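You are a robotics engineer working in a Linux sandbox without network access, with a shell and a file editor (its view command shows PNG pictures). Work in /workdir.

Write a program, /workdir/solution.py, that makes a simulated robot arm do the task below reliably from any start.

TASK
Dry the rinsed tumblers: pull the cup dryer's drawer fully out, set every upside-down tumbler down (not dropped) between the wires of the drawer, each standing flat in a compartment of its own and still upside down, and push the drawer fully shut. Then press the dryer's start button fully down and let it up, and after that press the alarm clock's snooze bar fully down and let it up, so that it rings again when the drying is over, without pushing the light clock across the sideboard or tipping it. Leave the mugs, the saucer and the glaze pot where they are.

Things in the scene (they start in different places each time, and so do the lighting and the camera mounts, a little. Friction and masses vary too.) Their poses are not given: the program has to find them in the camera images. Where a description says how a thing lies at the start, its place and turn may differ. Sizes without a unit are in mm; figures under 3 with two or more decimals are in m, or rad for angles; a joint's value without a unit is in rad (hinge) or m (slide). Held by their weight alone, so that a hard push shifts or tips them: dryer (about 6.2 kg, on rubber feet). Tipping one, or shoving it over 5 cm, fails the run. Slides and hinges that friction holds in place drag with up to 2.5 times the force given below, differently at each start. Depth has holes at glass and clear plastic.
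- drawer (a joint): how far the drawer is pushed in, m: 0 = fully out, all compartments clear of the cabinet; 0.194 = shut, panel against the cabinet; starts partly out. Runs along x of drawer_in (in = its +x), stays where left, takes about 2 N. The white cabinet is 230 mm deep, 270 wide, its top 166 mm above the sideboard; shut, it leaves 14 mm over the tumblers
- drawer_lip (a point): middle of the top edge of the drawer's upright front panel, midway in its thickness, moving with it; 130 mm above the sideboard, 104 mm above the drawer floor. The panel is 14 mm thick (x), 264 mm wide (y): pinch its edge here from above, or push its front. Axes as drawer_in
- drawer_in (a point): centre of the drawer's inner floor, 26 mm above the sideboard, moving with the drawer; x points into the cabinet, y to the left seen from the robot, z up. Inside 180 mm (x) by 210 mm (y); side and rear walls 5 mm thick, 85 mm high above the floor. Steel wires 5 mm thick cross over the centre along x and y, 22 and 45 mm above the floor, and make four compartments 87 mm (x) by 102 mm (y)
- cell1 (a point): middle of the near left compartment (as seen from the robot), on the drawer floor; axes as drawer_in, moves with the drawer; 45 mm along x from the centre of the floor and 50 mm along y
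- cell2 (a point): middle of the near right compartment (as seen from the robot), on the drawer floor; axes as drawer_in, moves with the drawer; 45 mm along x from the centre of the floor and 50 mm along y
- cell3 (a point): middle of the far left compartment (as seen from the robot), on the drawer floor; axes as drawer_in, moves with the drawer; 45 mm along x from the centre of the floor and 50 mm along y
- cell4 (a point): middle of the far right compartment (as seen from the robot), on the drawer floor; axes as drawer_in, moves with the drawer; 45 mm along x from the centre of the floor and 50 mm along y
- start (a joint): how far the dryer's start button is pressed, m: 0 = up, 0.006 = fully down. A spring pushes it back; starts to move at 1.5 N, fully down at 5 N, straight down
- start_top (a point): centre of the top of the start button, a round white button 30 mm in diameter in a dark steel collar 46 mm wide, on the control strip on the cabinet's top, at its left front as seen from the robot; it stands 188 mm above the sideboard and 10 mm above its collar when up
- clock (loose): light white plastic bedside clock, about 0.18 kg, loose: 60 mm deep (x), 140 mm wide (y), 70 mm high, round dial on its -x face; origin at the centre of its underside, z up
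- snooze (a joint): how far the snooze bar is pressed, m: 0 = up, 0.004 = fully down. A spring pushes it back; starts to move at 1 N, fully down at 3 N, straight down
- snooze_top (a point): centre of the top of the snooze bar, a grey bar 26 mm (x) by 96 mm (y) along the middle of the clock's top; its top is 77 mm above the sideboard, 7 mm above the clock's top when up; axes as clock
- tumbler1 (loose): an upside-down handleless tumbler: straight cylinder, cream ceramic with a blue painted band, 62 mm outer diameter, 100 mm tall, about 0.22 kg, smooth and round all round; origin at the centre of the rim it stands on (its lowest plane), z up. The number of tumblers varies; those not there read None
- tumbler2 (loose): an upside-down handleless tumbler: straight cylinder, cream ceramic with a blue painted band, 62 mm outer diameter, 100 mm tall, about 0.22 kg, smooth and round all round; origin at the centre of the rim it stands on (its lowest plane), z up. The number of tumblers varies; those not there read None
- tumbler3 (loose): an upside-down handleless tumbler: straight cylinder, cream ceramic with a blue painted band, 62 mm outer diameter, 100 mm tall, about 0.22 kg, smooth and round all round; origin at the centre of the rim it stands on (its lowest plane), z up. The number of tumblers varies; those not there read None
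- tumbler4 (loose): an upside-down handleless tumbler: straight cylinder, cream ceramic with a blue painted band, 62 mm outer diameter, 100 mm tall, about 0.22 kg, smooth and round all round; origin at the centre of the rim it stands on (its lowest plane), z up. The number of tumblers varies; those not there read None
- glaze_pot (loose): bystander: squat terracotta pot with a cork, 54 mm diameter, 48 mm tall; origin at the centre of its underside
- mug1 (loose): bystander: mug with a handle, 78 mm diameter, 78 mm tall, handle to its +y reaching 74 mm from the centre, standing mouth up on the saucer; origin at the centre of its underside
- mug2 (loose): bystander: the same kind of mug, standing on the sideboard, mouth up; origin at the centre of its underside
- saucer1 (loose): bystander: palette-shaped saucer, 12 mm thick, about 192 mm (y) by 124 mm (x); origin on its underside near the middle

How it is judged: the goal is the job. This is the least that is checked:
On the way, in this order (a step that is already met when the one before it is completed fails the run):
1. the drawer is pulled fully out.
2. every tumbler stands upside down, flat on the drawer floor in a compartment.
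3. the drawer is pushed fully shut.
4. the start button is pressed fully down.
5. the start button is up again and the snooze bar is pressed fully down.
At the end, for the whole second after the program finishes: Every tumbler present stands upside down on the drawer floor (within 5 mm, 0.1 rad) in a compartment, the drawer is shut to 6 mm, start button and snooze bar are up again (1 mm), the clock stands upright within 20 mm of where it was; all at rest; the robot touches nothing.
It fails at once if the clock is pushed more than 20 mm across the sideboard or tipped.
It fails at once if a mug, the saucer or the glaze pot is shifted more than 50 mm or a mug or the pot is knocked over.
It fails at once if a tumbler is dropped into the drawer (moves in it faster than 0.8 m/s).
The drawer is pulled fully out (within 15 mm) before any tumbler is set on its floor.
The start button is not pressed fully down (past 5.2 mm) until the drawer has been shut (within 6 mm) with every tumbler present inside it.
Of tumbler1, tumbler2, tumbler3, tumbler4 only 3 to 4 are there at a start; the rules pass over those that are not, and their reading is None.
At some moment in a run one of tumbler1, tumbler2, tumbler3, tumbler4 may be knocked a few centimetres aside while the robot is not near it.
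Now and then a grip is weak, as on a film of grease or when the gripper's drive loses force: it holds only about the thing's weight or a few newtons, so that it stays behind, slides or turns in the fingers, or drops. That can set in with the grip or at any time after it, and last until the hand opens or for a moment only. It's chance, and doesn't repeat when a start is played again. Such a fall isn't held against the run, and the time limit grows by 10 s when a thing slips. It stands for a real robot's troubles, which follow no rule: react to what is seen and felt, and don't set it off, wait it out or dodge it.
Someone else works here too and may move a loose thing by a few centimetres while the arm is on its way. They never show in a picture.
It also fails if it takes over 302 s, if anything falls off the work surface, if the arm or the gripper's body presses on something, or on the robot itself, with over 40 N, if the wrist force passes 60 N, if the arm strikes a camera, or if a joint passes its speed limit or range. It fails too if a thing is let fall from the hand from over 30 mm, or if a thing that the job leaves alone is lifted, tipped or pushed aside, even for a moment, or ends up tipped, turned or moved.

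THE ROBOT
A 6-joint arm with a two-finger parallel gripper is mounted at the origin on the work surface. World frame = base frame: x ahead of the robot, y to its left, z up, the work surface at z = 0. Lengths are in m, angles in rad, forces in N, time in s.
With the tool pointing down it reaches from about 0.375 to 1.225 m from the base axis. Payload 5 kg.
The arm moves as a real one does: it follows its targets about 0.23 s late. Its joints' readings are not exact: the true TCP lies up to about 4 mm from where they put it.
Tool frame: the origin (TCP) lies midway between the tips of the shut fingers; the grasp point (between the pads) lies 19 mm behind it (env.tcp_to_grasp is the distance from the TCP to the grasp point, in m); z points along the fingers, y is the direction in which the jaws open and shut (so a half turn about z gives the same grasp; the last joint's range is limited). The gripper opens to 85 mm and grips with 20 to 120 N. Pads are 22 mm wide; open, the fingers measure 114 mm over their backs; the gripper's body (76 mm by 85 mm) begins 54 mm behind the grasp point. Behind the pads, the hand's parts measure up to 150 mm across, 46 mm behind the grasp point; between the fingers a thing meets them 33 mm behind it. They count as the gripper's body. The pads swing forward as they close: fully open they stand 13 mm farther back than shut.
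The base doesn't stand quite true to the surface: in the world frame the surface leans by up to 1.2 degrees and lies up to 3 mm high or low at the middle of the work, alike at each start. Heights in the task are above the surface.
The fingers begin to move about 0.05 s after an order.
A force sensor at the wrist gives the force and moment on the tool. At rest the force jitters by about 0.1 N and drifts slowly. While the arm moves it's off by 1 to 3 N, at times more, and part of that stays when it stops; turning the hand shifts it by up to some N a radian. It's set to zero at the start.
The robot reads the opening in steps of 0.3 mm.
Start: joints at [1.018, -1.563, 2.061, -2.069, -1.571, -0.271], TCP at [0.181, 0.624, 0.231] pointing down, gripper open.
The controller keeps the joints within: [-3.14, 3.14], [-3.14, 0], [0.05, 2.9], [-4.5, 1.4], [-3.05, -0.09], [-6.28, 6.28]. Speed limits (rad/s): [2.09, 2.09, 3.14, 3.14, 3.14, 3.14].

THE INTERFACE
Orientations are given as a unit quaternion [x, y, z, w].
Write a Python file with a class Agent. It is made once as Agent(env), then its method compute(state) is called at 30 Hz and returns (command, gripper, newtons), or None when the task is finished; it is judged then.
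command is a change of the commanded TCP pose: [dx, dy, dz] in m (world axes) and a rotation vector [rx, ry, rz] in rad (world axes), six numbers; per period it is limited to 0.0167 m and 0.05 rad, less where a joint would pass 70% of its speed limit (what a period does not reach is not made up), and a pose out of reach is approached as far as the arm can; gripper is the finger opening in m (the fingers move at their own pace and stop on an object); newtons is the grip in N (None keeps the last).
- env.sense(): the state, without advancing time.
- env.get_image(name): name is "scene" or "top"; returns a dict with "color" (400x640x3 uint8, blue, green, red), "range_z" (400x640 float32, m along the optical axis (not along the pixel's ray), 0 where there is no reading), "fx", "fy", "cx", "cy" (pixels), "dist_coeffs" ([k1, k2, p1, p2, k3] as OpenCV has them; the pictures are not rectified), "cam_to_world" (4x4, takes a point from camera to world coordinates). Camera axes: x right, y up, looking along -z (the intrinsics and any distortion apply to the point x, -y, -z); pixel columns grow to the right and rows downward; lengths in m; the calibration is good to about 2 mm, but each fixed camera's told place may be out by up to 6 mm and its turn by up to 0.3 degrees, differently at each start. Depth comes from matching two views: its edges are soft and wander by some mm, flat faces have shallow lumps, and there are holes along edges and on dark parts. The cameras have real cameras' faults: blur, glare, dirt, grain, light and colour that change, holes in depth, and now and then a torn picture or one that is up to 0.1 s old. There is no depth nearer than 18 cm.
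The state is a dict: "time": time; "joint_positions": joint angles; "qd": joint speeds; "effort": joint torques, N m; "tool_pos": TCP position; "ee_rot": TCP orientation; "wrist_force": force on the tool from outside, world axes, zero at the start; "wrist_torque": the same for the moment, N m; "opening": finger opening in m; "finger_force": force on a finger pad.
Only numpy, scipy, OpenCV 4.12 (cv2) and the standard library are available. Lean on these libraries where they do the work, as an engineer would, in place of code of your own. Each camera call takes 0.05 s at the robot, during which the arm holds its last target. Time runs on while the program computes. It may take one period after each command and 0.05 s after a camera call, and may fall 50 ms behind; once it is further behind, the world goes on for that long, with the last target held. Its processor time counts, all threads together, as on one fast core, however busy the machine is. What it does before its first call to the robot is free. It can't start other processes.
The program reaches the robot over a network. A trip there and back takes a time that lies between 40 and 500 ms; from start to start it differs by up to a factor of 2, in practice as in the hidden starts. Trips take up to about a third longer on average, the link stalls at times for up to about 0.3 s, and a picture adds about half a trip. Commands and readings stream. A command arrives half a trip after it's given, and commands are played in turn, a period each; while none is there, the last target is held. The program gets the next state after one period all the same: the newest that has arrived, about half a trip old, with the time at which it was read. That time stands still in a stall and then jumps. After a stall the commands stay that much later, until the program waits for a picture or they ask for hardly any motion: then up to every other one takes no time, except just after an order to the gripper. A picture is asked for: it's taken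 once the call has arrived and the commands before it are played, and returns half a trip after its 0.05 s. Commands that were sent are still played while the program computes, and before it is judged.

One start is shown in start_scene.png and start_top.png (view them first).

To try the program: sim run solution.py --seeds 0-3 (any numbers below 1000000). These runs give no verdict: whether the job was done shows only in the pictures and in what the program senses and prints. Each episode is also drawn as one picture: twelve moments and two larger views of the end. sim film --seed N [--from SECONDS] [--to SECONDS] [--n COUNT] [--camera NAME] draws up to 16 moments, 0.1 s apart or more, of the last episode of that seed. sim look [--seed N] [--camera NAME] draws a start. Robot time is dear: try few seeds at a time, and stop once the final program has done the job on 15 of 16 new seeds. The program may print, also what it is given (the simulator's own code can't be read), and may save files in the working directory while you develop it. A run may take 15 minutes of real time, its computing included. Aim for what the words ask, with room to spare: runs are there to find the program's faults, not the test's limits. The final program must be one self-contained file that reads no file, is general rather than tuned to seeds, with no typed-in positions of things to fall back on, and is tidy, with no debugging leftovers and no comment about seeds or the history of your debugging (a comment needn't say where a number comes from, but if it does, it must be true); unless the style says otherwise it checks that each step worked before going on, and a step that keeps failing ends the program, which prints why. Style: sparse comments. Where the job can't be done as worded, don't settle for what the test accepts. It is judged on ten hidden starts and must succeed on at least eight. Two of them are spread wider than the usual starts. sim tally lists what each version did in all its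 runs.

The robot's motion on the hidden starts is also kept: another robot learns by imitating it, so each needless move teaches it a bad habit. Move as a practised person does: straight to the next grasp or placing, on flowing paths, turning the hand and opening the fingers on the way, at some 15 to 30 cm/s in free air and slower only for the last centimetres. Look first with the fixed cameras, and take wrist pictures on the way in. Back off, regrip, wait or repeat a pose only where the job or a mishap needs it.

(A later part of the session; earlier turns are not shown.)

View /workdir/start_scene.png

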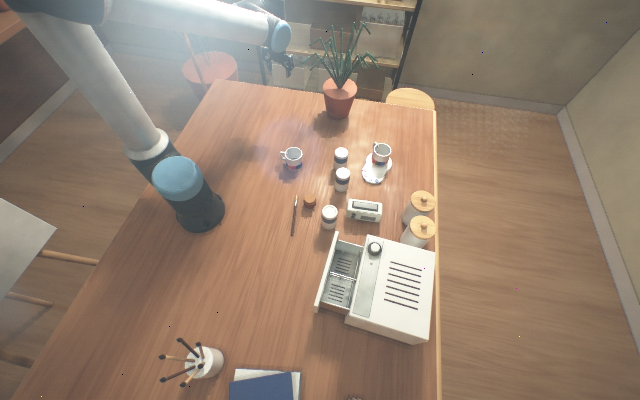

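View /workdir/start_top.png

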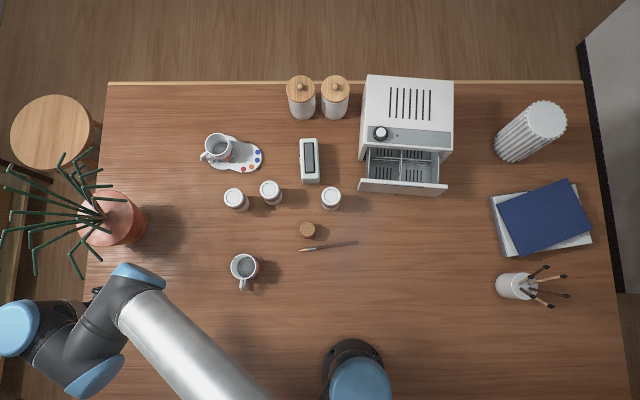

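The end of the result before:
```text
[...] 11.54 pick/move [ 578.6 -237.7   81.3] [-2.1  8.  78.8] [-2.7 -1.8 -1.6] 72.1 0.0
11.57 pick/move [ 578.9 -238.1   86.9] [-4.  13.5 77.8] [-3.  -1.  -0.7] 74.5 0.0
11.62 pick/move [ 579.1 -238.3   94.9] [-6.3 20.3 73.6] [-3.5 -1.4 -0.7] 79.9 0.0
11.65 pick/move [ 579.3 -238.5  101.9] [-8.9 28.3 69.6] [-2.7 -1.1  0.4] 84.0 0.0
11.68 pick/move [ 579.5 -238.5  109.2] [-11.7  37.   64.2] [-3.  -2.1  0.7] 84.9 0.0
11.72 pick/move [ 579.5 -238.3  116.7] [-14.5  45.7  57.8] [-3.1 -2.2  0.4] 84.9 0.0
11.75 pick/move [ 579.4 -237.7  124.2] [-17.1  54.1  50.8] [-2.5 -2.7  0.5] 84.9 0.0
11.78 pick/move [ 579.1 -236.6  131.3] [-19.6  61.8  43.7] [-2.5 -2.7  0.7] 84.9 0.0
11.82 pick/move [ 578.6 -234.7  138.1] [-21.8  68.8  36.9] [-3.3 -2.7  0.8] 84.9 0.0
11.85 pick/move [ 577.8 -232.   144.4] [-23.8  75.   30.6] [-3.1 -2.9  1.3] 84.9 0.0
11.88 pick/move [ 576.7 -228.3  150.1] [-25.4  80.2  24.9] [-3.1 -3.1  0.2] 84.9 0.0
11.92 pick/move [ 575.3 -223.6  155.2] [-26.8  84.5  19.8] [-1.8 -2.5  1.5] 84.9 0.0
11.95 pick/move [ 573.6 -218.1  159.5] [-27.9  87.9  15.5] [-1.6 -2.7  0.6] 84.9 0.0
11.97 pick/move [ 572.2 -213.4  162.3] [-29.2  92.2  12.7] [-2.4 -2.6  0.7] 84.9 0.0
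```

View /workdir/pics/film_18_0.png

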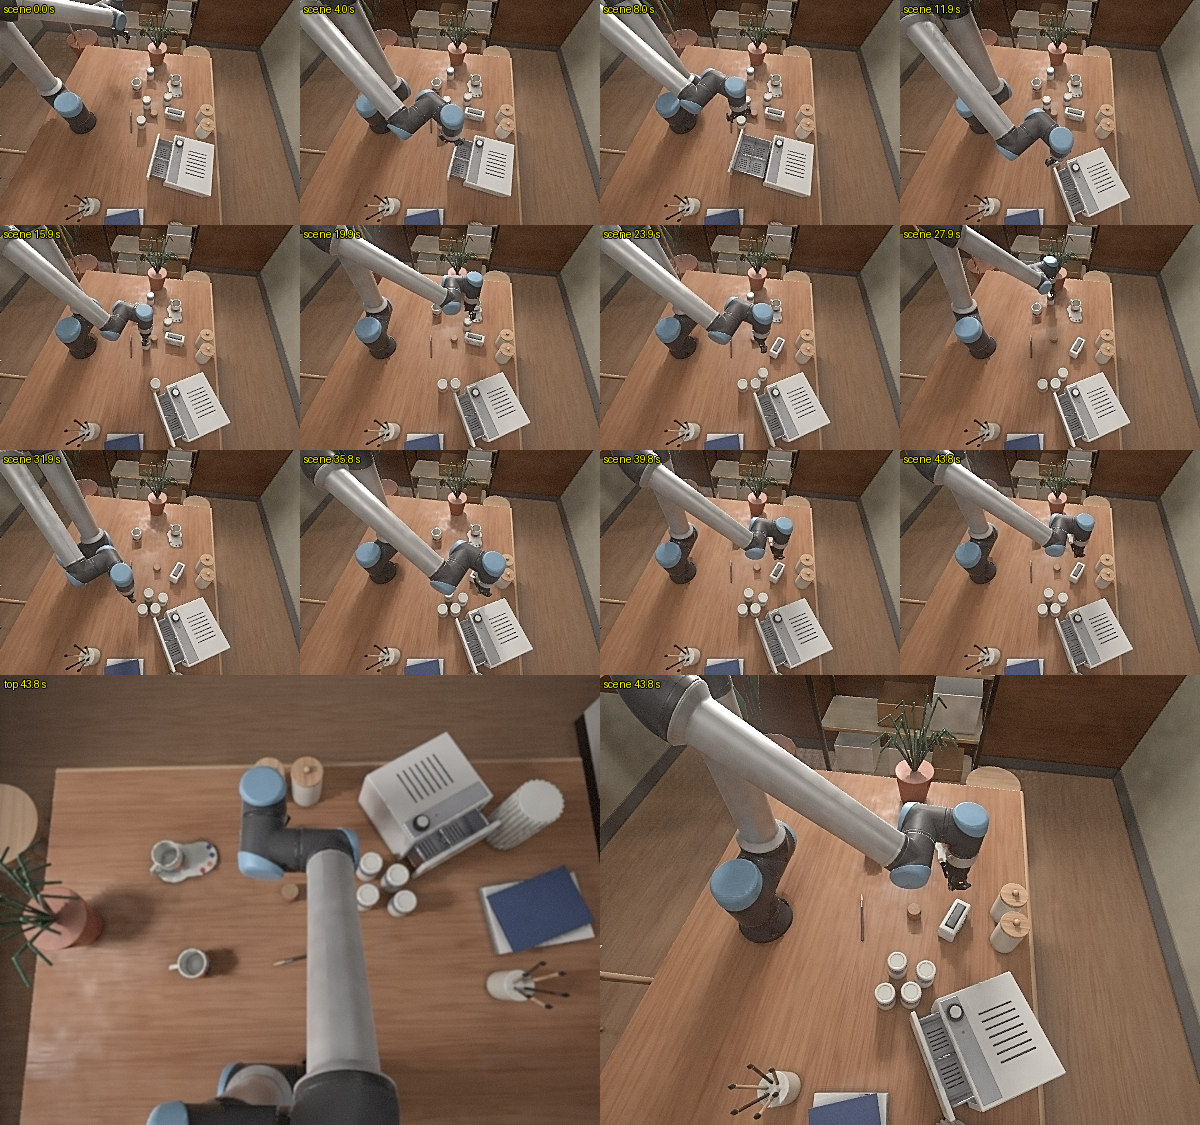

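```bash
cd /workdir; python3 lg.py 0 6.2 6.8 1;python3 lg.py 0 36 38 3; cat > v.py <<'E'
from u import *
import solution as S
L=run(0);o=[]
for r in L:
  if len(r['ims'])==2 and r['time']>1 and 'shut' not in r['ph']:
    col=[]
    for _,n,im in r['ims']:
      u,v=proj(im,np.r_[r['tgt'][:2],.1][None])[0].astype(int);h=cloud(im)[...,2]
      a=cv2.applyColorMap(np.clip(np.nan_to_num(h+.01)/.21*255,0,255).astype('u1'),cv2.COLORMAP_TURBO);a[np.isnan(h)]=0
      col+=[cv2.resize(x[v-40:v+40,u-40:u+40],None,fx=3.5,fy=3.5,interpolation=0) for x in(im['color'],a)]
    o.append(np.vstack(col))
cv2.imwrite('pics/a.png',np.hstack(o))
cv2.imwrite('pics/b.png',np.hstack([r['ims'][0][2]['color'] for r in L if len(r['ims'])==1][:5:2]))
E
python3 v.py
```

View /workdir/pics/a.png

View /workdir/pics/b.png

```text
6.20 open_drawer/move [ 378.7 -219.4  108.5] [-6.8 -0.5 -0.5] [ 3.1  8.6 12.9] 13.4 28.4
6.22 open_drawer/move [ 378.2 -219.4  108.5] [-6.9 -0.5 -0.5] [ 3.3  8.5 12.9] 13.4 28.4
6.26 open_drawer/move [ 377.7 -219.5  108.5] [-6.8 -0.5 -0.5] [ 3.2  8.3 12.9] 13.4 28.4
6.30 open_drawer/yield_to [ 377.1 -219.5  108.5] [0.5 0.1 0. ] [17.3  8.   5. ] 13.4 27.7
6.32 open_drawer/wait [ 377.  -219.5  108.6] [ 0.6  0.1 -0. ] [22.6  7.8  1.4] 13.4 27.5
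6.36 open_drawer/wait [ 376.8 -219.6  108.7] [ 0.8  0.1 -0.1] [29.9  5.5 -4.1] 13.4 27.2
6.40 open_drawer/wait [ 376.3 -219.7  108.7] [ 1.3  0.3 -0.2] [28.   3.7 -4.5] 13.4 27.0
6.42 pick/move [ 375.9 -219.8  108.8] [1.7 0.3 0.5] [28.   3.4 -4.5] 13.4 26.9
6.74 pick/move [ 376.2 -219.6  108.4] [1.3 0.1 2.1] [0.7 0.6 0.3] 42.9 0.0
6.78 pick/move [ 376.6 -219.6  108.5] [1.  0.1 4.6] [0.7 0.8 0.1] 48.0 0.0
6.80 pick/move [ 376.7 -219.5  108.5] [0.9 0.1 8.1] [ 0.6  0.8 -0.3] 51.6 0.0
```

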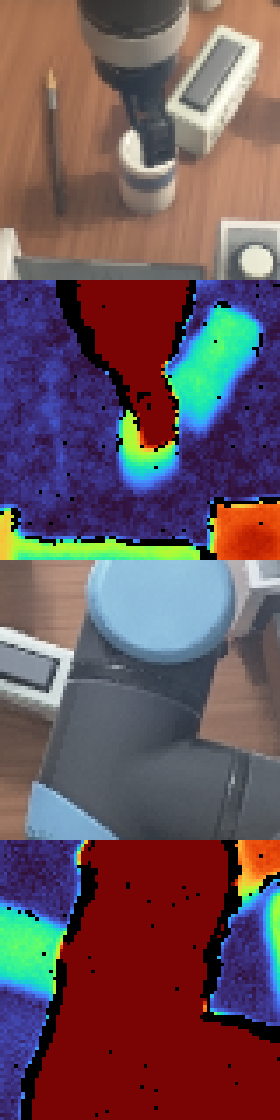

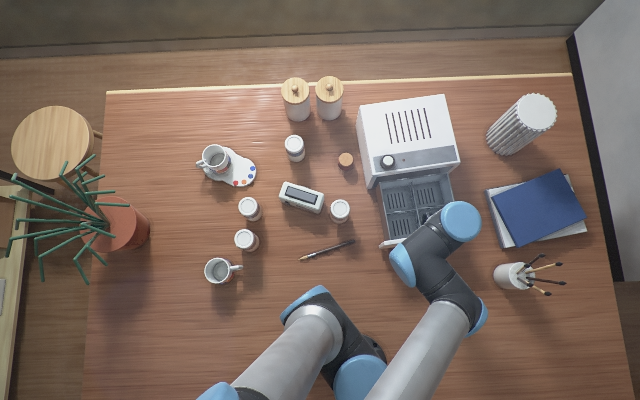

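```bash
cd /workdir; python3 - <<'E'
s=open('solution.py').read()
s=s.replace("""        return self.rectify(seen.astype(np.float32), grid, z)
""","""        # Soft depth edges draw a top towards the camera; a lower plane makes up for it.
        return self.rectify(seen.astype(np.float32), grid, z - 0.013)

    def agreement(self, model, grid):
        \"\"\"For a model's points put at each grid place: seen (1), seen through (-1) or hidden.\"\"\"
        pad = int(np.abs(model[:, :2]).max() / PIXEL) + 2
        rows, cols = grid.shape[:2]
        wide = grid[0, 0] + PIXEL * np.moveaxis(np.mgrid[-pad:rows + pad, -pad:cols + pad], 0, -1)
        total = np.zeros((rows, cols), np.float32)
        for z in np.unique(model[:, 2]):
            over = self.rectify(self.height, wide, z) - z
            vote = np.nan_to_num(np.maximum(1 - (over / 0.014) ** 2, -1.0 * (over < 0)))
            for row, col in np.round(model[model[:, 2] == z, :2] / PIXEL).astype(int) + pad:
                total += vote[row:row + rows, col:col + cols]
        return total / len(model)
""")
s=s.replace("self.env, self.name, self.maps = env, name, {}","self.env, self.name = env, name").replace("        self.maps = {}\n","")
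s=s.replace("def find_clock(",'''def centre_on_rim(camera, xy, z):
    """Refine a tumbler's centre on the edge of its bright top."""
    grid = xy + millimetre_grid(-42, 42, -42, 42)
    r = np.hypot(*np.mgrid[-36:37, -36:37]) - 1000 * RADIUS
    picture = np.log(camera.rectify(camera.grey, grid, z) + 20)
    edge = (-r * np.exp(-(r / 2.5) ** 2) / (r + 1000 * RADIUS + 1)).astype(np.float32)
    col, row = cv2.minMaxLoc(cv2.matchTemplate(picture, edge, cv2.TM_CCOEFF))[3]
    return grid[row + 36, col + 36]


def tumbler_model(xy, camera):
    """Points on a tumbler's top and on the side that faces the camera."""
    x, y = camera.pose[:2, 3] - xy
    top = [at(r * heading(a), HEIGHT) for r, n in ((0.012, 8), (0.025, 24))
           for a in np.arange(n) * 2 * np.pi / n]
    side = [at((RADIUS - 0.001) * heading(np.arctan2(y, x) + a), z)
            for z in (0.02, 0.035, 0.05, 0.065, 0.08) for a in np.linspace(-1.1, 1.1, 11)]
    return np.array(top + side)


def track(camera, xy, model, reach=0.075):
    """Where a partly hidden thing last seen at xy fits best, how well, and how well at xy."""
    grid = window(xy, reach)
    score = cv2.GaussianBlur(camera.agreement(model, grid), (0, 0), 1)
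    gone = distance(grid, xy)
    score[gone > reach] = -1
    best = np.unravel_index(score.argmax(), score.shape)
    return grid[best].astype(float), score[best], score[gone < 0.005].max()


def find_clock(''')
open('solution.py','w').write(s)
E
cat > t.py <<'E'
from u import *
import solution as S,time
R=[]
for i in range(16):
  d=load(i)
  for k in range(2):
    a=S.Agent(Fake(d,k));a.survey()
    tt,ts=[S.find_tumblers([c],least=.3) for c in a.cameras]
    for p in a.loose:
      g=S.centre_on_rim(a.top,p,.1);t=time.time();tr=S.track(a.scene,g,S.tumbler_model(g,a.scene));t=time.time()-t
      R.append(np.r_[np.ravel([q-g for q in (p,S.centre_on_rim(a.scene,p,.1),min(tt,key=lambda q:S.distance(p,q)),min(ts,key=lambda q:S.distance(p,q)),tr[0])])*1e3,tr[1],tr[1]-tr[2],t])
R=np.array(R);np.set_printoptions(precision=2);print(np.percentile(R,[0,2,16,50,84,98,100],axis=0))
E
python3 t.py
```

```text
[[  -2.     -4.     -1.     -8.     -3.     -5.     -4.   -237.     -5.     -7.      0.46    0.      0.  ]
 [  -2.     -2.      0.     -5.     -3.     -4.     -3.     -5.     -3.     -6.      0.5     0.      0.  ]
 [  -1.     -1.      1.     -4.     -1.     -1.92   -0.92   -2.92   -0.     -3.92    0.6     0.      0.  ]
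 [   1.      0.      2.     -1.      0.      0.      1.      1.      1.     -1.      0.65    0.      0.  ]
 [   2.92    2.      4.      2.      2.      2.      4.      4.      3.      2.92    0.7     0.01    0.  ]
 [   4.      4.      5.      5.      4.74    3.      6.74    7.74    5.74    6.48    0.78    0.06    0.  ]
 [   5.      5.      5.      5.      5.      4.    169.     11.      7.      7.      0.79    0.1     0.  ]]
```

```bash
cd /workdir; python3 - <<'E'
s=open('solution.py').read()
a=s.index("def centre_on_rim");b=s.index("def tumbler_model");s=s[:a]+s[b:]
s=s.replace("FAST, NEAR, CREEP = 0.28, 0.10, 0.015","FAST, NEAR, CREEP = 0.28, 0.10, 0.007")
s=s.replace("def track(",'''def clock_model(angle):
    top = np.mgrid[-0.064:0.064:17j, -0.024:0.024:5j].reshape(2, -1).T @ axes(angle)
    return np.c_[top, np.full(len(top), CLOCK_Z)]


def track(''').replace("CLOCK_Z, CLOCK_HALF = 0.073, (0.070, 0.030)","CLOCK_Z = 0.072")
s=s[:s.index("    def yield_to(")]+'''    def creep(self, direction, reach, felt, speed=CREEP):
        """Edge on until contact is felt, the target never far ahead of the stiff arm."""
        start = self.target
        for _ in range(round((3 * reach / speed + 2) / DT)):
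            if felt():
                return True
            lead = (self.target - self.position) @ direction
            if (self.position - start) @ direction > reach:
                break
            yield self.command(self.target + direction * np.clip(0.3 * speed - lead, 0, speed * DT))
        return False

    def ease_off(self, direction):
        """Give up the target's lead on the arm along a direction."""
        lead = max((self.target - self.position) @ direction, 0)
        steps = int(lead / 0.012) + 1
        for _ in range(steps):
            yield self.command(self.target - direction * lead / steps)

    def grip(self, size):
        """Shut the fingers on something, rising a little as the pads swing forward."""
        self.width = 0.0
        for _ in range(3):
            yield self.command(self.target + 0.0007 * UP)
        yield from self.wait(1.2, lambda: self.opening < size - 0.008
                             or (self.opening < size + 0.003 and self.squeeze > 5))
        return abs(self.opening - size) < 0.006


# ---------------------------------------------------------------- the job

class Agent:
    def __init__(self, env):
        self.env, self.arm = env, None
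        self.job = self.run()

    def compute(self, state):
        if self.arm:
            self.arm.read(state)
        try:
            return next(self.job, None)
        except Failure as failure:
            print("Stopped:", failure)
            return None

    def run(self):
        self.survey()
        yield from self.open_drawer()
        for cell in CELLS[-len(self.loose):]:
            self.look_for_loose()
            xy = self.loose.pop(np.argmin(distance(self.loose, self.arm.target[:2])))
            yield from self.pick(xy)
            yield from self.put(cell)
        self.look_for_loose()
        yield from self.shut_drawer()
        yield from self.press_start()
        yield from self.press_snooze()

    def survey(self):
        self.cameras = self.top, self.scene = [Camera(self.env, n) for n in ("top", "scene")]
        self.arm = Arm(self.env.sense(), (self.top.plane + self.scene.plane) / 2)
        seen = [find_dryer(camera) for camera in self.cameras]
        self.dryer = Dryer(np.mean([d.centre for d in seen], 0), np.mean([d.yaw for d in seen]))
        for camera, dryer in zip(self.cameras, seen):
            camera.register(dryer, self.dryer)
        self.button = find_button(self.cameras, self.dryer)
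        self.lip = find_lip(self.cameras, self.dryer)
        self.clock = find_clock(self.cameras)
        self.loose = find_tumblers(self.cameras)

    def look_for_loose(self):
        found = find_tumblers([self.top.look()])
        if len(found) != len(self.loose):
            print('second look', len(found))
            found = find_tumblers([self.top, self.scene.look()])
        print('loose', [int(1e3 * distance(self.loose, p).min()) for p in found])
        self.loose = found
        self.clock = find_clock([self.top]) or self.clock

    def open_drawer(self):
        arm, dryer = self.arm, self.dryer
        lip = dryer.place([self.lip, 0])
        yield from arm.move([at(lip, 0.19), at(lip, LIP_Z - 0.024)], [(0.08, 0.045)],
                            hand(nearest_half_turn(dryer.yaw, arm.jaw)), (0, 0.1),
                            ending=[(0.03, NEAR)], fingers=(0.2, 0.045))
        yield from arm.wait(0.1)
        rest = arm.force
        yield from arm.grip(PANEL)
        stop = lambda: (arm.force - rest) @ dryer.inward > 11
        yield from arm.move([at(dryer.place([LIP_OUT + 0.004, 0]), arm.target[2])], speed=0.18,
                            ending=[(0.005, 0.02)])
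        ok = yield from arm.creep(-dryer.inward, 0.016, lambda: arm.arrived(0.012) and stop())
        print('stop', ok, dryer.local(arm.position[:2]) - [LIP_OUT, 0])
        self.slack = dryer.local(arm.position[:2])[0] - LIP_OUT
        arm.width = OPEN
        yield from arm.ease_off(-dryer.inward)

    def round_cabinet(self, a, b):
        a, b = sorted((self.dryer.local(a), self.dryer.local(b)), key=lambda p: p[1])
        corner = FRONT - 0.062, SIDE + 0.05
        if a[1] < corner[1] < b[1] and np.interp(corner[1], [a[1], b[1]], [a[0], b[0]]) > corner[0] + 0.01:
            return [self.dryer.place(corner)]
        return []

    def pick(self, xy):
        arm = self.arm
        p = self.top.points[(self.top.height > 0.04) & ~self.top.hidden(0.2)]
        r = distance(p[:, :2], xy)
        p = p[(r > 0.043) & (r < 0.12)]
        def cost(jaw):
            q = np.abs((p[:, :2] - xy) @ axes(jaw).T)
            gap = np.where(p[:, 2] > 0.112, box_distance(q, (0.075, 0.04)), box_distance(q, (0.058, 0.013))).min(initial=0.018)
            return (jaw - arm.jaw) ** 2 + (nearest_half_turn(self.dryer.yaw + np.pi / 2, jaw) - jaw) ** 2 - 600 * gap
        jaw = min(arm.jaw + np.radians(np.arange(-90, 91, 5)), key=cost)
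        way = [arm.target[:2], *self.round_cabinet(arm.target[:2], xy), xy]
        yield from arm.move([at(p, HOVER_Z + 0.01) for p in way] + [at(xy, HOVER_Z - 0.015)], [(0.04, 0.06)] + [0.08] * (len(way) - 1), hand(jaw), (0.05, 0.01), fingers=(0.05, OPEN))
        now, fit, old = track(self.scene.look(), xy, tumbler_model(xy, self.scene))
        print('hover', xy, round(np.degrees(jaw)), now - xy, fit, old)
        if distance(now, xy) > 0.009 and fit > old + 0.12:
            xy = now
            yield from arm.move([at(xy, 0.13), at(xy, GRIP_Z - 0.002)], [0.02], ending=[(0.03, NEAR)])
        else:
            yield from arm.move([at(xy, GRIP_Z - 0.002)], ending=[(0.03, NEAR)])
        yield from arm.wait(0.13)
        yield from arm.grip(2 * RADIUS)

    def put(self, cell):
        arm = self.arm
        xy = self.dryer.place(cell)
        way = [arm.target[:2], *self.round_cabinet(arm.target[:2], xy), xy]
        lost = yield from arm.move([at(p, CARRY_Z) for p in way] + [at(xy, FLOOR_Z + GRIP_Z + 0.001)],
                            [(0.045, 0.06)] + [0.08] * (len(way) - 2) + [(0.05, 0.03)],
                            hand(nearest_half_turn(self.dryer.yaw + np.pi / 2, arm.jaw)), (0.05, 0.14),
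                            ending=[(0.04, NEAR), (0.005, 0.03)], stop=lambda: arm.opening < 0.054)
        if lost:
            yield from arm.wait(1.5)
            self.top.look(), self.scene.look()
            raise Failure('lost')
        rest = arm.force
        ok = yield from arm.creep(-UP, 0.008, lambda: arm.force[2] - rest[2] > 4, 0.015)
        print('down', ok, round(arm.position[2] - FLOOR_Z - GRIP_Z, 4))
        arm.width = 0.072
        yield from arm.ease_off(-UP)

    def shut_drawer(self):
        arm, dryer = self.arm, self.dryer
        before = dryer.place([LIP_OUT + self.slack - 0.03, 0])
        yield from arm.move([at(arm.target, HOVER_Z), at(before, HOVER_Z), at(before, 0.113)], [0.03, 0.025], fingers=(0.055, 0.0))
        print('cells', [dryer.local(p) - [TRAY, 0] for p in find_tumblers([self.scene.look()], FLOOR_Z, GRID, 0.4)])
        rest = arm.force
        shut = FRONT - PANEL - 0.011 + self.slack
        yield from arm.move([at(dryer.place([shut - 0.003, 0]), 0.113)], speed=0.16, ending=[(0.005, 0.02)])
        ok = yield from arm.creep(dryer.inward, 0.012, lambda: (rest - arm.force) @ dryer.inward > 12)
        print('shut', ok, dryer.local(arm.position[:2]) - [shut, 0])
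        yield from arm.ease_off(dryer.inward)

    def press(self, top, force):
        arm = self.arm
        rest = arm.force
        ok = yield from arm.creep(-UP, 0.02, lambda: (arm.force - rest)[2] > force + 3.5, 0.005)
        print('press', ok, arm.position[2] - top)
        yield from arm.ease_off(-UP)

    def press_start(self):
        arm = self.arm
        back = arm.target - 0.015 * self.dryer.inward
        yield from arm.move([at(back, 0.222), at(self.button, 0.222), at(self.button, BUTTON_Z + 0.002)], [0.03, 0.025], ending=[(0.005, 0.03)])
        yield from self.press(BUTTON_Z, 5)

    def press_snooze(self):
        arm = self.arm
        xy, angle = self.clock
        yield from arm.move([at(arm.target, 0.215), at(xy, 0.205), at(xy, 0.15)], [0.02, 0.03], hand(nearest_half_turn(self.dryer.yaw, arm.jaw)), (0.03, 0.02))
        print('clock', xy, track(self.scene.look(), xy, clock_model(angle)))
        yield from arm.move([at(xy, SNOOZE_Z + 0.004)], ending=[(0.005, 0.03)])
        yield from self.press(SNOOZE_Z, 3)
        yield from arm.move([at(xy, 0.13)])
        yield from arm.wait(0.3)
'''
open('solution.py','w').write(s)
E
sed -i "s/s.ni = 0$/s.ni = 0; print('LOG', s.fn)/" devtail.py
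cat > go.sh <<'E'
#!/bin/bash
cat solution.py $3 devtail.py > dev.py; rm -f data/r_*
sim run dev.py --seeds $1-$2 > out.txt; grep -v -e LOG -e printed: out.txt | sed 's/(forces smoothed.*limit)//'
awk '/^seed [0-9]+:/{s=$2+0} /LOG/{print "mv "$2" data/run"s".pkl"}' out.txt | sh
E
./go.sh 0 2
```

```text
seed 0: ran (55.69 s, 0.09 s of it while the program computed)
  peaks : {'wrist_N': 35.96, 'joint_speed': 0.5}; upsets: ['tumbler1 knocked at 43.2 s']
    stop True [ 0.0018 -0.0003]
    loose [4, 0, 1, 2]
    hover [0.43  0.038] 38 [-0.002  0.002] 0.5891229 0.5891229
    down True 0.0022
    loose [2, 0, 2]
    hover [0.44  0.212] 83 [ 0.    -0.002] 0.5881175 0.5881175
    down True 0.0019
    loose [2, 1]
    hover [0.594 0.262] 113 [-0.002  0.002] 0.5759761 0.5759761
    down True 0.0017
    loose [2]
    hover [0.422 0.506] 88 [0.    0.002] 0.64154476 0.64154476
    down True 0.0017
    loose []
    cells [array([0.0453, 0.0501]), array([ 0.0488, -0.0462]), array([-0.0453,  0.0493]), array([-0.0438, -0.0472])]
    shut True [ 0.0001 -0.0001]
    press True -0.006054111382270466
    clock [0.6531 0.1459] (array([0.656, 0.142]), np.float32(0.7669016), np.float32(0.7669016))
    press True -0.005429042642592835
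seed 1: ran (53.68 s, 0.08 s of it while the program computed)
  peaks : {'wrist_N': 41.43, 'joint_speed': 0.53}; upsets: ['tumbler3 knocked at 36.0 s']
    stop True [ 0.0017 -0.    ]
    loose [2, 2, 4, 2]
    hover [0.476 0.032] -39 [0.    0.002] 0.60481465 0.60481465
    down True 0.0019
    loose [2, 2, 2]
    hover [0.694 0.172] -84 [0.002 0.   ] 0.6496438 0.6496438
    down True 0.0013
    loose [1, 2]
    hover [0.494 0.322] -84 [0.    0.002] 0.59956354 0.59956354
    down True 0.0023
    loose [1]
    hover [0.394 0.332] -84 [-0.002 -0.002] 0.6410424 0.6410424
    down True 0.0022
    loose []
    cells [array([0.0481, 0.0541]), array([-0.0427, -0.0407]), array([-0.0445,  0.0541]), array([ 0.0324, -0.0347])]
    shut True [ 0.0006 -0.0002]
    press True -0.00078052167842943
    clock [0.5297 0.1553] (array([0.53, 0.15]), np.float32(0.6590247), np.float32(0.65493274))
    press True -0.0006780110788038723
seed 2: ran (24.42 s, 0.08 s of it while the program computed)
  peaks : {'wrist_N': 26.58, 'joint_speed': 0.41}; upsets: ['tumbler1 was moved 19 mm at 11.4 s']
    stop True [-0.0027 -0.    ]
    loose [3, 0, 2, 4]
    hover [0.562 0.042] 39 [ 0.002 -0.004] 0.65695685 0.65695685
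    down True 0.0015
    loose [21, 1, 2]
    hover [0.446 0.128] 84 [ 0.002 -0.002] 0.5460301 0.5460301
    Stopped: lost
seed 0 drawn, picture: /workdir/pics/film_21_0.png
seed 1 drawn, picture: /workdir/pics/film_21_1.png
seed 2 drawn, picture: /workdir/pics/film_21_2.png
3 run
```

```bash
cd /workdir; python3 lg.py 2 18.5 23.2 3; python3 lg.py 1 34 54 1 | awk '/creep|ease/{c=12} c-->0 && NR%3==0' | cut -c1-110; sim film --seed 2 --from 21 --to 24.4 --n 6
```

View /workdir/pics/film_21_1.png

View /workdir/pics/film_21_2.png

```text
18.73 pick/move [446.4 124.2 153.1] [-0.4  3.8 -5.1] [-0.2  1.7 -0.3] 84.9 0.0
18.82 pick/move [446.2 126.3 151.4] [ -0.2   1.7 -14. ] [-0.3  1.5 -0.2] 84.9 0.0
18.93 pick/move [446.1 127.3 150.5] [ -0.1   0.7 -32.5] [-0.5  1.2  0.2] 84.9 0.0
18.97 pick/move [446.1 127.5 150.3] [ -0.1   0.5 -51.8] [-0.4  1.4  0.1] 84.9 0.0
18.97 pick/move [446.1 127.5 150.3] [ -0.1   0.5 -63.1] [-0.4  1.4  0.1] 84.9 0.0
19.23 pick/move [446.  128.  138.3] [ -0.    0.  -61.2] [-0.5  0.8 -0.2] 84.9 0.0
19.33 pick/move [446.1 128.  134.1] [ -0.1   0.  -66.9] [-0.6  1.1  1.2] 84.9 0.0
19.43 pick/move [446.5 128.  124.5] [ -0.5   0.  -62.3] [-0.7  1.4  0.1] 84.9 0.0
19.52 pick/wait [446.5 128.  111.8] [ -0.5   0.  -49.8] [-0.5  0.9 -0.2] 84.9 0.0
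19.63 pick/grip [446.4 128.   97.6] [ -0.4   0.  -34.9] [-0.2  0.5 -0.3] 84.9 0.0
19.73 pick/grip/wait [446.3 128.   86.1] [ -0.3   0.  -22. ] [-0.7  1.1  0.4] 84.9 0.0
19.82 pick/grip/wait [446.3 128.   76.6] [ -0.3   0.  -12.5] [-0.3  1.1 -0.1] 84.9 0.0
19.93 pick/grip/wait [446.  128.   68.5] [-0.   0.  -4.4] [-0.6  1.1 -0.7] 84.9 0.0
20.02 pick/grip/wait [446.  128.   65.3] [ 0.   0.  -1.2] [-0.5  1.2 -0.1] 75.1 0.0
20.12 put/move [446.  128.   64.3] [-0.   0.   0.5] [-7.7  7.2 33.6] 61.4 24.3
20.23 put/move [446.4 128.   64.5] [-0.4  0.   7.6] [-4.   1.7 11.4] 61.4 27.0
20.32 put/move [446.4 128.   64.4] [-0.4  0.  24.2] [0.  1.1 2.3] 61.4 28.0
20.43 put/move [446.2 128.   64.3] [-0.2  0.  49.6] [0.1 1.  1.2] 61.7 14.6
20.52 put/move [446.  128.   64.4] [ 0.   0.  77.5] [-0.6  1.  -1.7] 61.7 13.1
20.62 put/move [445.8 128.   67. ] [  0.2  -0.  102.9] [-0.8  1.4 -2.1] 61.7 12.1
20.73 put/move [445.8 128.   75.2] [ -0.3  -3.7 119.4] [-0.1  1.9 -2.1] 61.7 9.3
20.83 put/move [446.2 128.   92.4] [ -2.7 -17.7 118.4] [-1.   1.8 -1.8] 61.1 10.9
20.93 put/wait [446.8 127.9 114.5] [ -5.6 -33.3 102.7] [-0.   0.8 -0.2] 48.6 0.0
21.02 put/wait [447.3 127.8 137.7] [ -6.1 -33.2  79.5] [-0.2  2.4  0.8] 34.3 0.0
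21.12 put/wait [447.4 126.5 163.5] [ -6.2 -31.9  53.7] [-0.4  1.7  0.6] 18.2 0.0
21.23 put/wait [446.4 119.4 187.6] [ -5.2 -24.7  29.5] [-1.1  3.7  0.5] 1.2 0.0
21.33 put/wait [444.6 108.2 203.1] [ -3.4 -13.5  14.1] [-0.8  1.   1.9] 0.0 0.0
21.43 put/wait [443.  100.9 211. ] [-1.8 -6.3  6.1] [-0.5  0.3  0.5] 0.0 0.0
21.52 put/wait [442.2  97.6 214.4] [-0.9 -2.9  2.8] [-0.5  1.   0.2] 0.0 0.0
21.63 put/wait [441.6  95.8 216.1] [-0.4 -1.2  1.1] [-0.7  1.1  0. ] 0.0 0.0
21.73 put/wait [441.4  95.1 216.7] [-0.2 -0.5  0.5] [-0.5  1.2  0.1] 0.0 0.0
21.82 put/wait [441.3  94.8 217. ] [-0.1 -0.2  0.2] [-0.4  1.  -0. ] 0.0 0.0
21.93 put/wait [441.3  94.7 217.1] [-0.  -0.1  0.1] [-0.4  1.  -0. ] 0.0 0.0
22.03 put/wait [441.3  94.7 217.1] [-0. -0.  0.] [-0.4  1.1 -0. ] 0.0 0.0
22.13 put/wait [441.3  94.7 217.2] [-0. -0.  0.] [-0.4  1.1  0. ] 0.0 0.0
22.22 put/wait [441.3  94.6 217.2] [-0. -0.  0.] [-0.3  1.2 -0. ] 0.0 0.0
22.32 put/wait [441.3  94.6 217.2] [-0. -0.  0.] [-0.5  1.   0.1] 0.0 0.0
22.43  [441.3  94.6 217.2] [ 0. -0.  0.] [-0.5  1.  -0. ] 0.0 0.0
38.07 put/creep [ 421.4 -167.3  108.2] [ -0.1   0.1 -17.2] [-3.1  0.2 -2.6] 61.4 27.6
38.17 put/creep [ 421.2 -167.1  100.8] [ 0.1 -0.1 -9.8] [-2.4 -0.1 -2.1] 61.4 27.6
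38.27 put/creep [ 421.1 -167.1   95.9] [ 0.1 -0.1 -4.9] [-2.2 -0.1 -2.1] 61.4 27.6
38.36 put/creep [ 421.1 -167.1   93.3] [ 0.1 -0.1 -3.8] [-2.2 -0.3 -1.6] 61.4 27.6
38.47 shut_drawer/move [ 421.3 -167.2   92. ] [-0.1  0.   0.8] [-3.8  1.7  8.4] 61.4 28.5
38.83 shut_drawer/move [ 421.3 -167.2   91.4] [-0.  -0.   8.7] [-2.4 -0.1  0.3] 72.1 0.0
38.93 shut_drawer/move [ 421.3 -167.2   91.9] [-0.   0.  24.8] [-2.5  0.   0.3] 72.1 0.0
39.03 shut_drawer/move [ 421.2 -167.2   92.6] [-0.2 -0.2 48.2] [-2.7  0.3 -0.3] 72.1 0.0
41.98 shut_drawer/creep [ 538.7 -202.1  113.3] [10.6  1.5 -0.3] [-5.  -0.5  3.8] -0.0 1.5
42.08 shut_drawer/creep [ 543.5 -201.5  113.2] [ 5.8  0.9 -0.2] [-5.7 -1.7  3.9] 0.0 1.6
42.17 shut_drawer/creep [ 546.4 -201.1  113.2] [ 2.9  0.6 -0.2] [-5.3 -1.8  3.5] 0.0 1.6
42.27 shut_drawer/creep [ 548.  -201.   113.2] [ 1.8  0.4 -0.2] [-5.2 -1.8  3.8] 0.0 1.6
42.38 shut_drawer/creep [ 548.8 -200.9  113.2] [ 1.7  0.4 -0.2] [-5.5 -2.   3.5] 0.0 1.6
42.48 shut_drawer/creep [ 549.1 -200.8  113.2] [ 2.1  0.5 -0.2] [-5.4 -2.   3.5] 0.0 1.6
42.57 shut_drawer/creep [ 549.4 -200.8  113.2] [ 2.1  0.5 -0.2] [-5.7 -1.8  3.7] 0.0 1.6
42.67 shut_drawer/creep [ 549.9 -200.7  113.2] [ 2.1  0.4 -0.2] [-5.8 -1.9  3.6] 0.0 1.6
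42.77 shut_drawer/creep [ 550.5 -200.7  113.2] [ 2.1  0.4 -0.2] [-5.7 -2.   3.3] 0.0 1.6
42.88 shut_drawer/creep [ 551.  -200.6  113.2] [ 2.1  0.4 -0.2] [-5.7 -2.1  3.3] 0.0 1.6
42.98 shut_drawer/creep [ 551.5 -200.6  113.1] [ 2.1  0.5 -0.1] [-5.6 -1.9  3.5] 0.0 1.6
43.08 shut_drawer/creep [ 552.  -200.5  113.2] [ 2.1  0.4 -0.2] [-5.7 -2.1  3.5] 0.0 1.6
43.17 shut_drawer/creep [ 552.5 -200.5  113.2] [ 2.1  0.4 -0.2] [-5.7 -1.7  3.6] 0.0 1.6
43.28 shut_drawer/creep [ 552.9 -200.4  113.1] [ 2.1  0.5 -0.1] [-15.2  -1.6  10.8] 0.0 6.3
43.38 press_start/move [ 553.  -200.4  113.1] [-0.4  0.2  1.9] [-24.   -1.7  17.6] 0.0 10.8
43.48 press_start/move [ 553.2 -200.4  113.1] [-2.   0.  12.3] [-33.4  -1.4  24.9] 0.0 15.5
43.58 press_start/move [ 553.1 -200.5  113.1] [-4.5 -0.2 31.6] [-30.3  -1.9  21.6] 0.0 14.0
43.67 press_start/move [ 552.7 -200.2  113.8] [-7.8 -0.8 57.7] [-5.9 -1.2 -3.6] 0.0 1.6
44.77 press_start/press/creep [ 594.9 -116.9  206.4] [  4.2   7.2 -16.4] [-1.9  0.5 -0.6] 0.0 0.0
44.88 press_start/press/creep [ 597.2 -112.8  199.5] [ 1.9  3.1 -9.5] [-2.1 -0.3 -0.3] 0.0 0.0
44.98 press_start/press/creep [ 598.3 -111.   194.8] [ 0.8  1.3 -4.8] [-2.5 -0.4 -0.6] 0.0 0.0
45.08 press_start/press/creep [ 598.7 -110.3  192.2] [ 0.4  0.6 -2.2] [-4.  -1.4  2. ] 0.0 1.0
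45.17 press_start/press/creep [ 599.  -110.1  191.1] [ 0.1  0.4 -1.4] [-4.5 -1.9  3. ] 0.0 1.3
45.27 press_start/press/creep [ 599.1 -110.   190.6] [ 0.   0.3 -1.4] [-4.7 -2.1  3.3] 0.0 1.5
45.38 press_start/press/creep [ 599.1 -109.9  190.3] [-0.   0.2 -1.5] [-4.7 -2.3  3.4] 0.0 1.5
45.48 press_start/press/creep [ 599.1 -109.9  190.1] [-0.   0.2 -1.5] [-5.1 -2.3  3.7] 0.0 1.6
45.58 press_start/press/creep [ 599.1 -109.9  189.8] [-0.   0.2 -1.5] [-5.1 -2.6  3.7] 0.0 1.7
45.67 press_start/press/creep [ 599.1 -109.9  189.4] [-0.   0.2 -1.5] [-5.3 -2.6  3.9] 0.0 1.8
45.77 press_start/press/creep [ 599.1 -109.9  189.1] [-0.1  0.2 -1.5] [-5.4 -2.4  4.1] 0.0 1.9
45.88 press_start/press/creep [ 599.1 -109.9  188.8] [-0.1  0.2 -1.5] [-5.6 -2.6  4.3] 0.0 2.0
45.98 press_start/press/creep [ 599.1 -109.9  188.5] [-0.1  0.2 -1.5] [-5.5 -2.5  4.5] 0.0 2.1
46.08 press_start/press/creep [ 599.1 -109.9  188.2] [-0.1  0.2 -1.5] [-5.8 -2.4  4.5] 0.0 2.1
46.18 press_start/press/creep [ 599.2 -109.9  187.9] [-0.1  0.2 -1.5] [-5.9 -2.5  4.7] 0.0 2.2
46.27 press_start/press/creep [ 599.1 -109.9  187.6] [-0.1  0.2 -1.5] [-6.  -2.5  5. ] 0.0 2.3
46.38 press_start/press/creep [ 599.2 -109.9  187.3] [-0.1  0.2 -1.5] [-6.2 -2.3  5.7] 0.0 2.8
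46.48 press_snooze/move [ 599.2 -110.   187.1] [-0.1  0.3  2.1] [-9.6 -0.8 11.8] 0.0 5.7
46.58 press_snooze/move [ 599.3 -110.   187. ] [-0.3  0.6 12.7] [-12.   -0.1  15.9] 0.0 7.7
46.67 press_snooze/move [ 599.3 -110.   187.1] [-2.1  7.6 24.7] [-11.6  -0.2  14.2] 0.0 6.9
46.77 press_snooze/move [ 599.1 -109.9  188.1] [-6.4 24.7 25.9] [-5.1 -3.   3.8] 0.0 2.1
49.43 press_snooze/press/creep [530.  155.3  97.4] [ -0.2   0.  -16.4] [ 0.7  0.3 -0.9] 0.0 0.0
49.53 press_snooze/press/creep [529.8 155.3  89.7] [-0.   0.  -8.7] [ 1.   0.7 -0.2] 0.0 0.0
49.63 press_snooze/press/creep [529.7 155.3  85.1] [ 0.   0.  -4.1] [ 0.2  0.5 -0.2] 0.0 0.0
49.73 press_snooze/press/creep [529.7 155.3  82.8] [ 0.1  0.  -1.8] [0.7 0.3 0. ] 0.0 0.0
49.84 press_snooze/press/creep [529.7 155.3  81.7] [ 0.  -0.  -1.2] [0.8 0.5 0.3] 0.0 0.0
49.94 press_snooze/press/creep [529.7 155.3  81.3] [ 0.  -0.  -1.3] [0.6 0.5 0.3] 0.0 0.0
50.03 press_snooze/press/creep [529.7 155.3  81.1] [ 0.  -0.  -1.5] [0.8 0.7 0.3] 0.0 0.0
50.12 press_snooze/press/creep [529.7 155.3  80.8] [-0.  -0.  -1.5] [0.6 0.6 0.3] 0.0 0.0
50.23 press_snooze/press/creep [529.7 155.3  80.4] [-0.  -0.  -1.5] [0.4 0.4 1.1] 0.0 0.4
50.33 press_snooze/press/creep [529.7 155.3  80. ] [-0.   0.  -1.5] [0.2 0.6 1.4] -0.0 0.5
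50.42 press_snooze/press/creep [529.7 155.3  79.7] [-0.  -0.  -1.5] [0.  0.5 1.7] -0.0 0.6
50.53 press_snooze/press/creep [529.7 155.3  79.3] [-0.  -0.  -1.5] [0.2 0.5 1.8] -0.0 0.7
50.63 press_snooze/press/creep [529.7 155.3  79. ] [-0.  -0.  -1.5] [0.  0.5 2.1] -0.0 0.8
50.73 press_snooze/press/creep [529.8 155.3  78.6] [-0.  -0.  -1.5] [-0.1  0.3  2.2] -0.0 0.9
50.83 press_snooze/press/creep [529.8 155.3  78.3] [-0.   0.  -1.5] [-0.1  0.4  2.3] -0.0 0.9
50.93 press_snooze/press/creep [529.8 155.3  77.9] [-0.   0.  -1.5] [-0.2  0.6  2.6] -0.0 1.0
51.03 press_snooze/press/creep [529.8 155.3  77.6] [-0.  -0.  -1.5] [-0.4  0.5  2.7] -0.0 1.1
51.13 press_snooze/press/creep [529.8 155.3  77.2] [-0.1 -0.  -1.5] [-0.5  0.5  2.8] -0.0 1.2
51.23 press_snooze/press/creep [529.8 155.3  76.9] [-0.1  0.  -1.5] [-0.5  0.5  2.9] -0.0 1.3
51.33 press_snooze/press/creep [529.8 155.3  76.5] [-0.1  0.  -1.5] [-0.6  0.4  3.2] -0.0 1.4
51.43 press_snooze/move [529.9 155.3  76.2] [-0.2  0.   0.8] [-2.4  0.3  8.8] -0.0 4.2
51.53 press_snooze/move [530.1 155.3  76.1] [-0.4  0.   8.2] [-3.4  0.2 13.1] -0.0 6.4
51.63 press_snooze/move [530.3 155.3  76. ] [-0.5  0.  24.8] [-4.5  0.4 16.5] -0.0 8.2
51.73 press_snooze/move [530.1 155.3  76.5] [-0.4  0.  42.7] [1.8 0.7 2.5] 0.0 1.4
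picture: /workdir/pics/part_0_2.png
```

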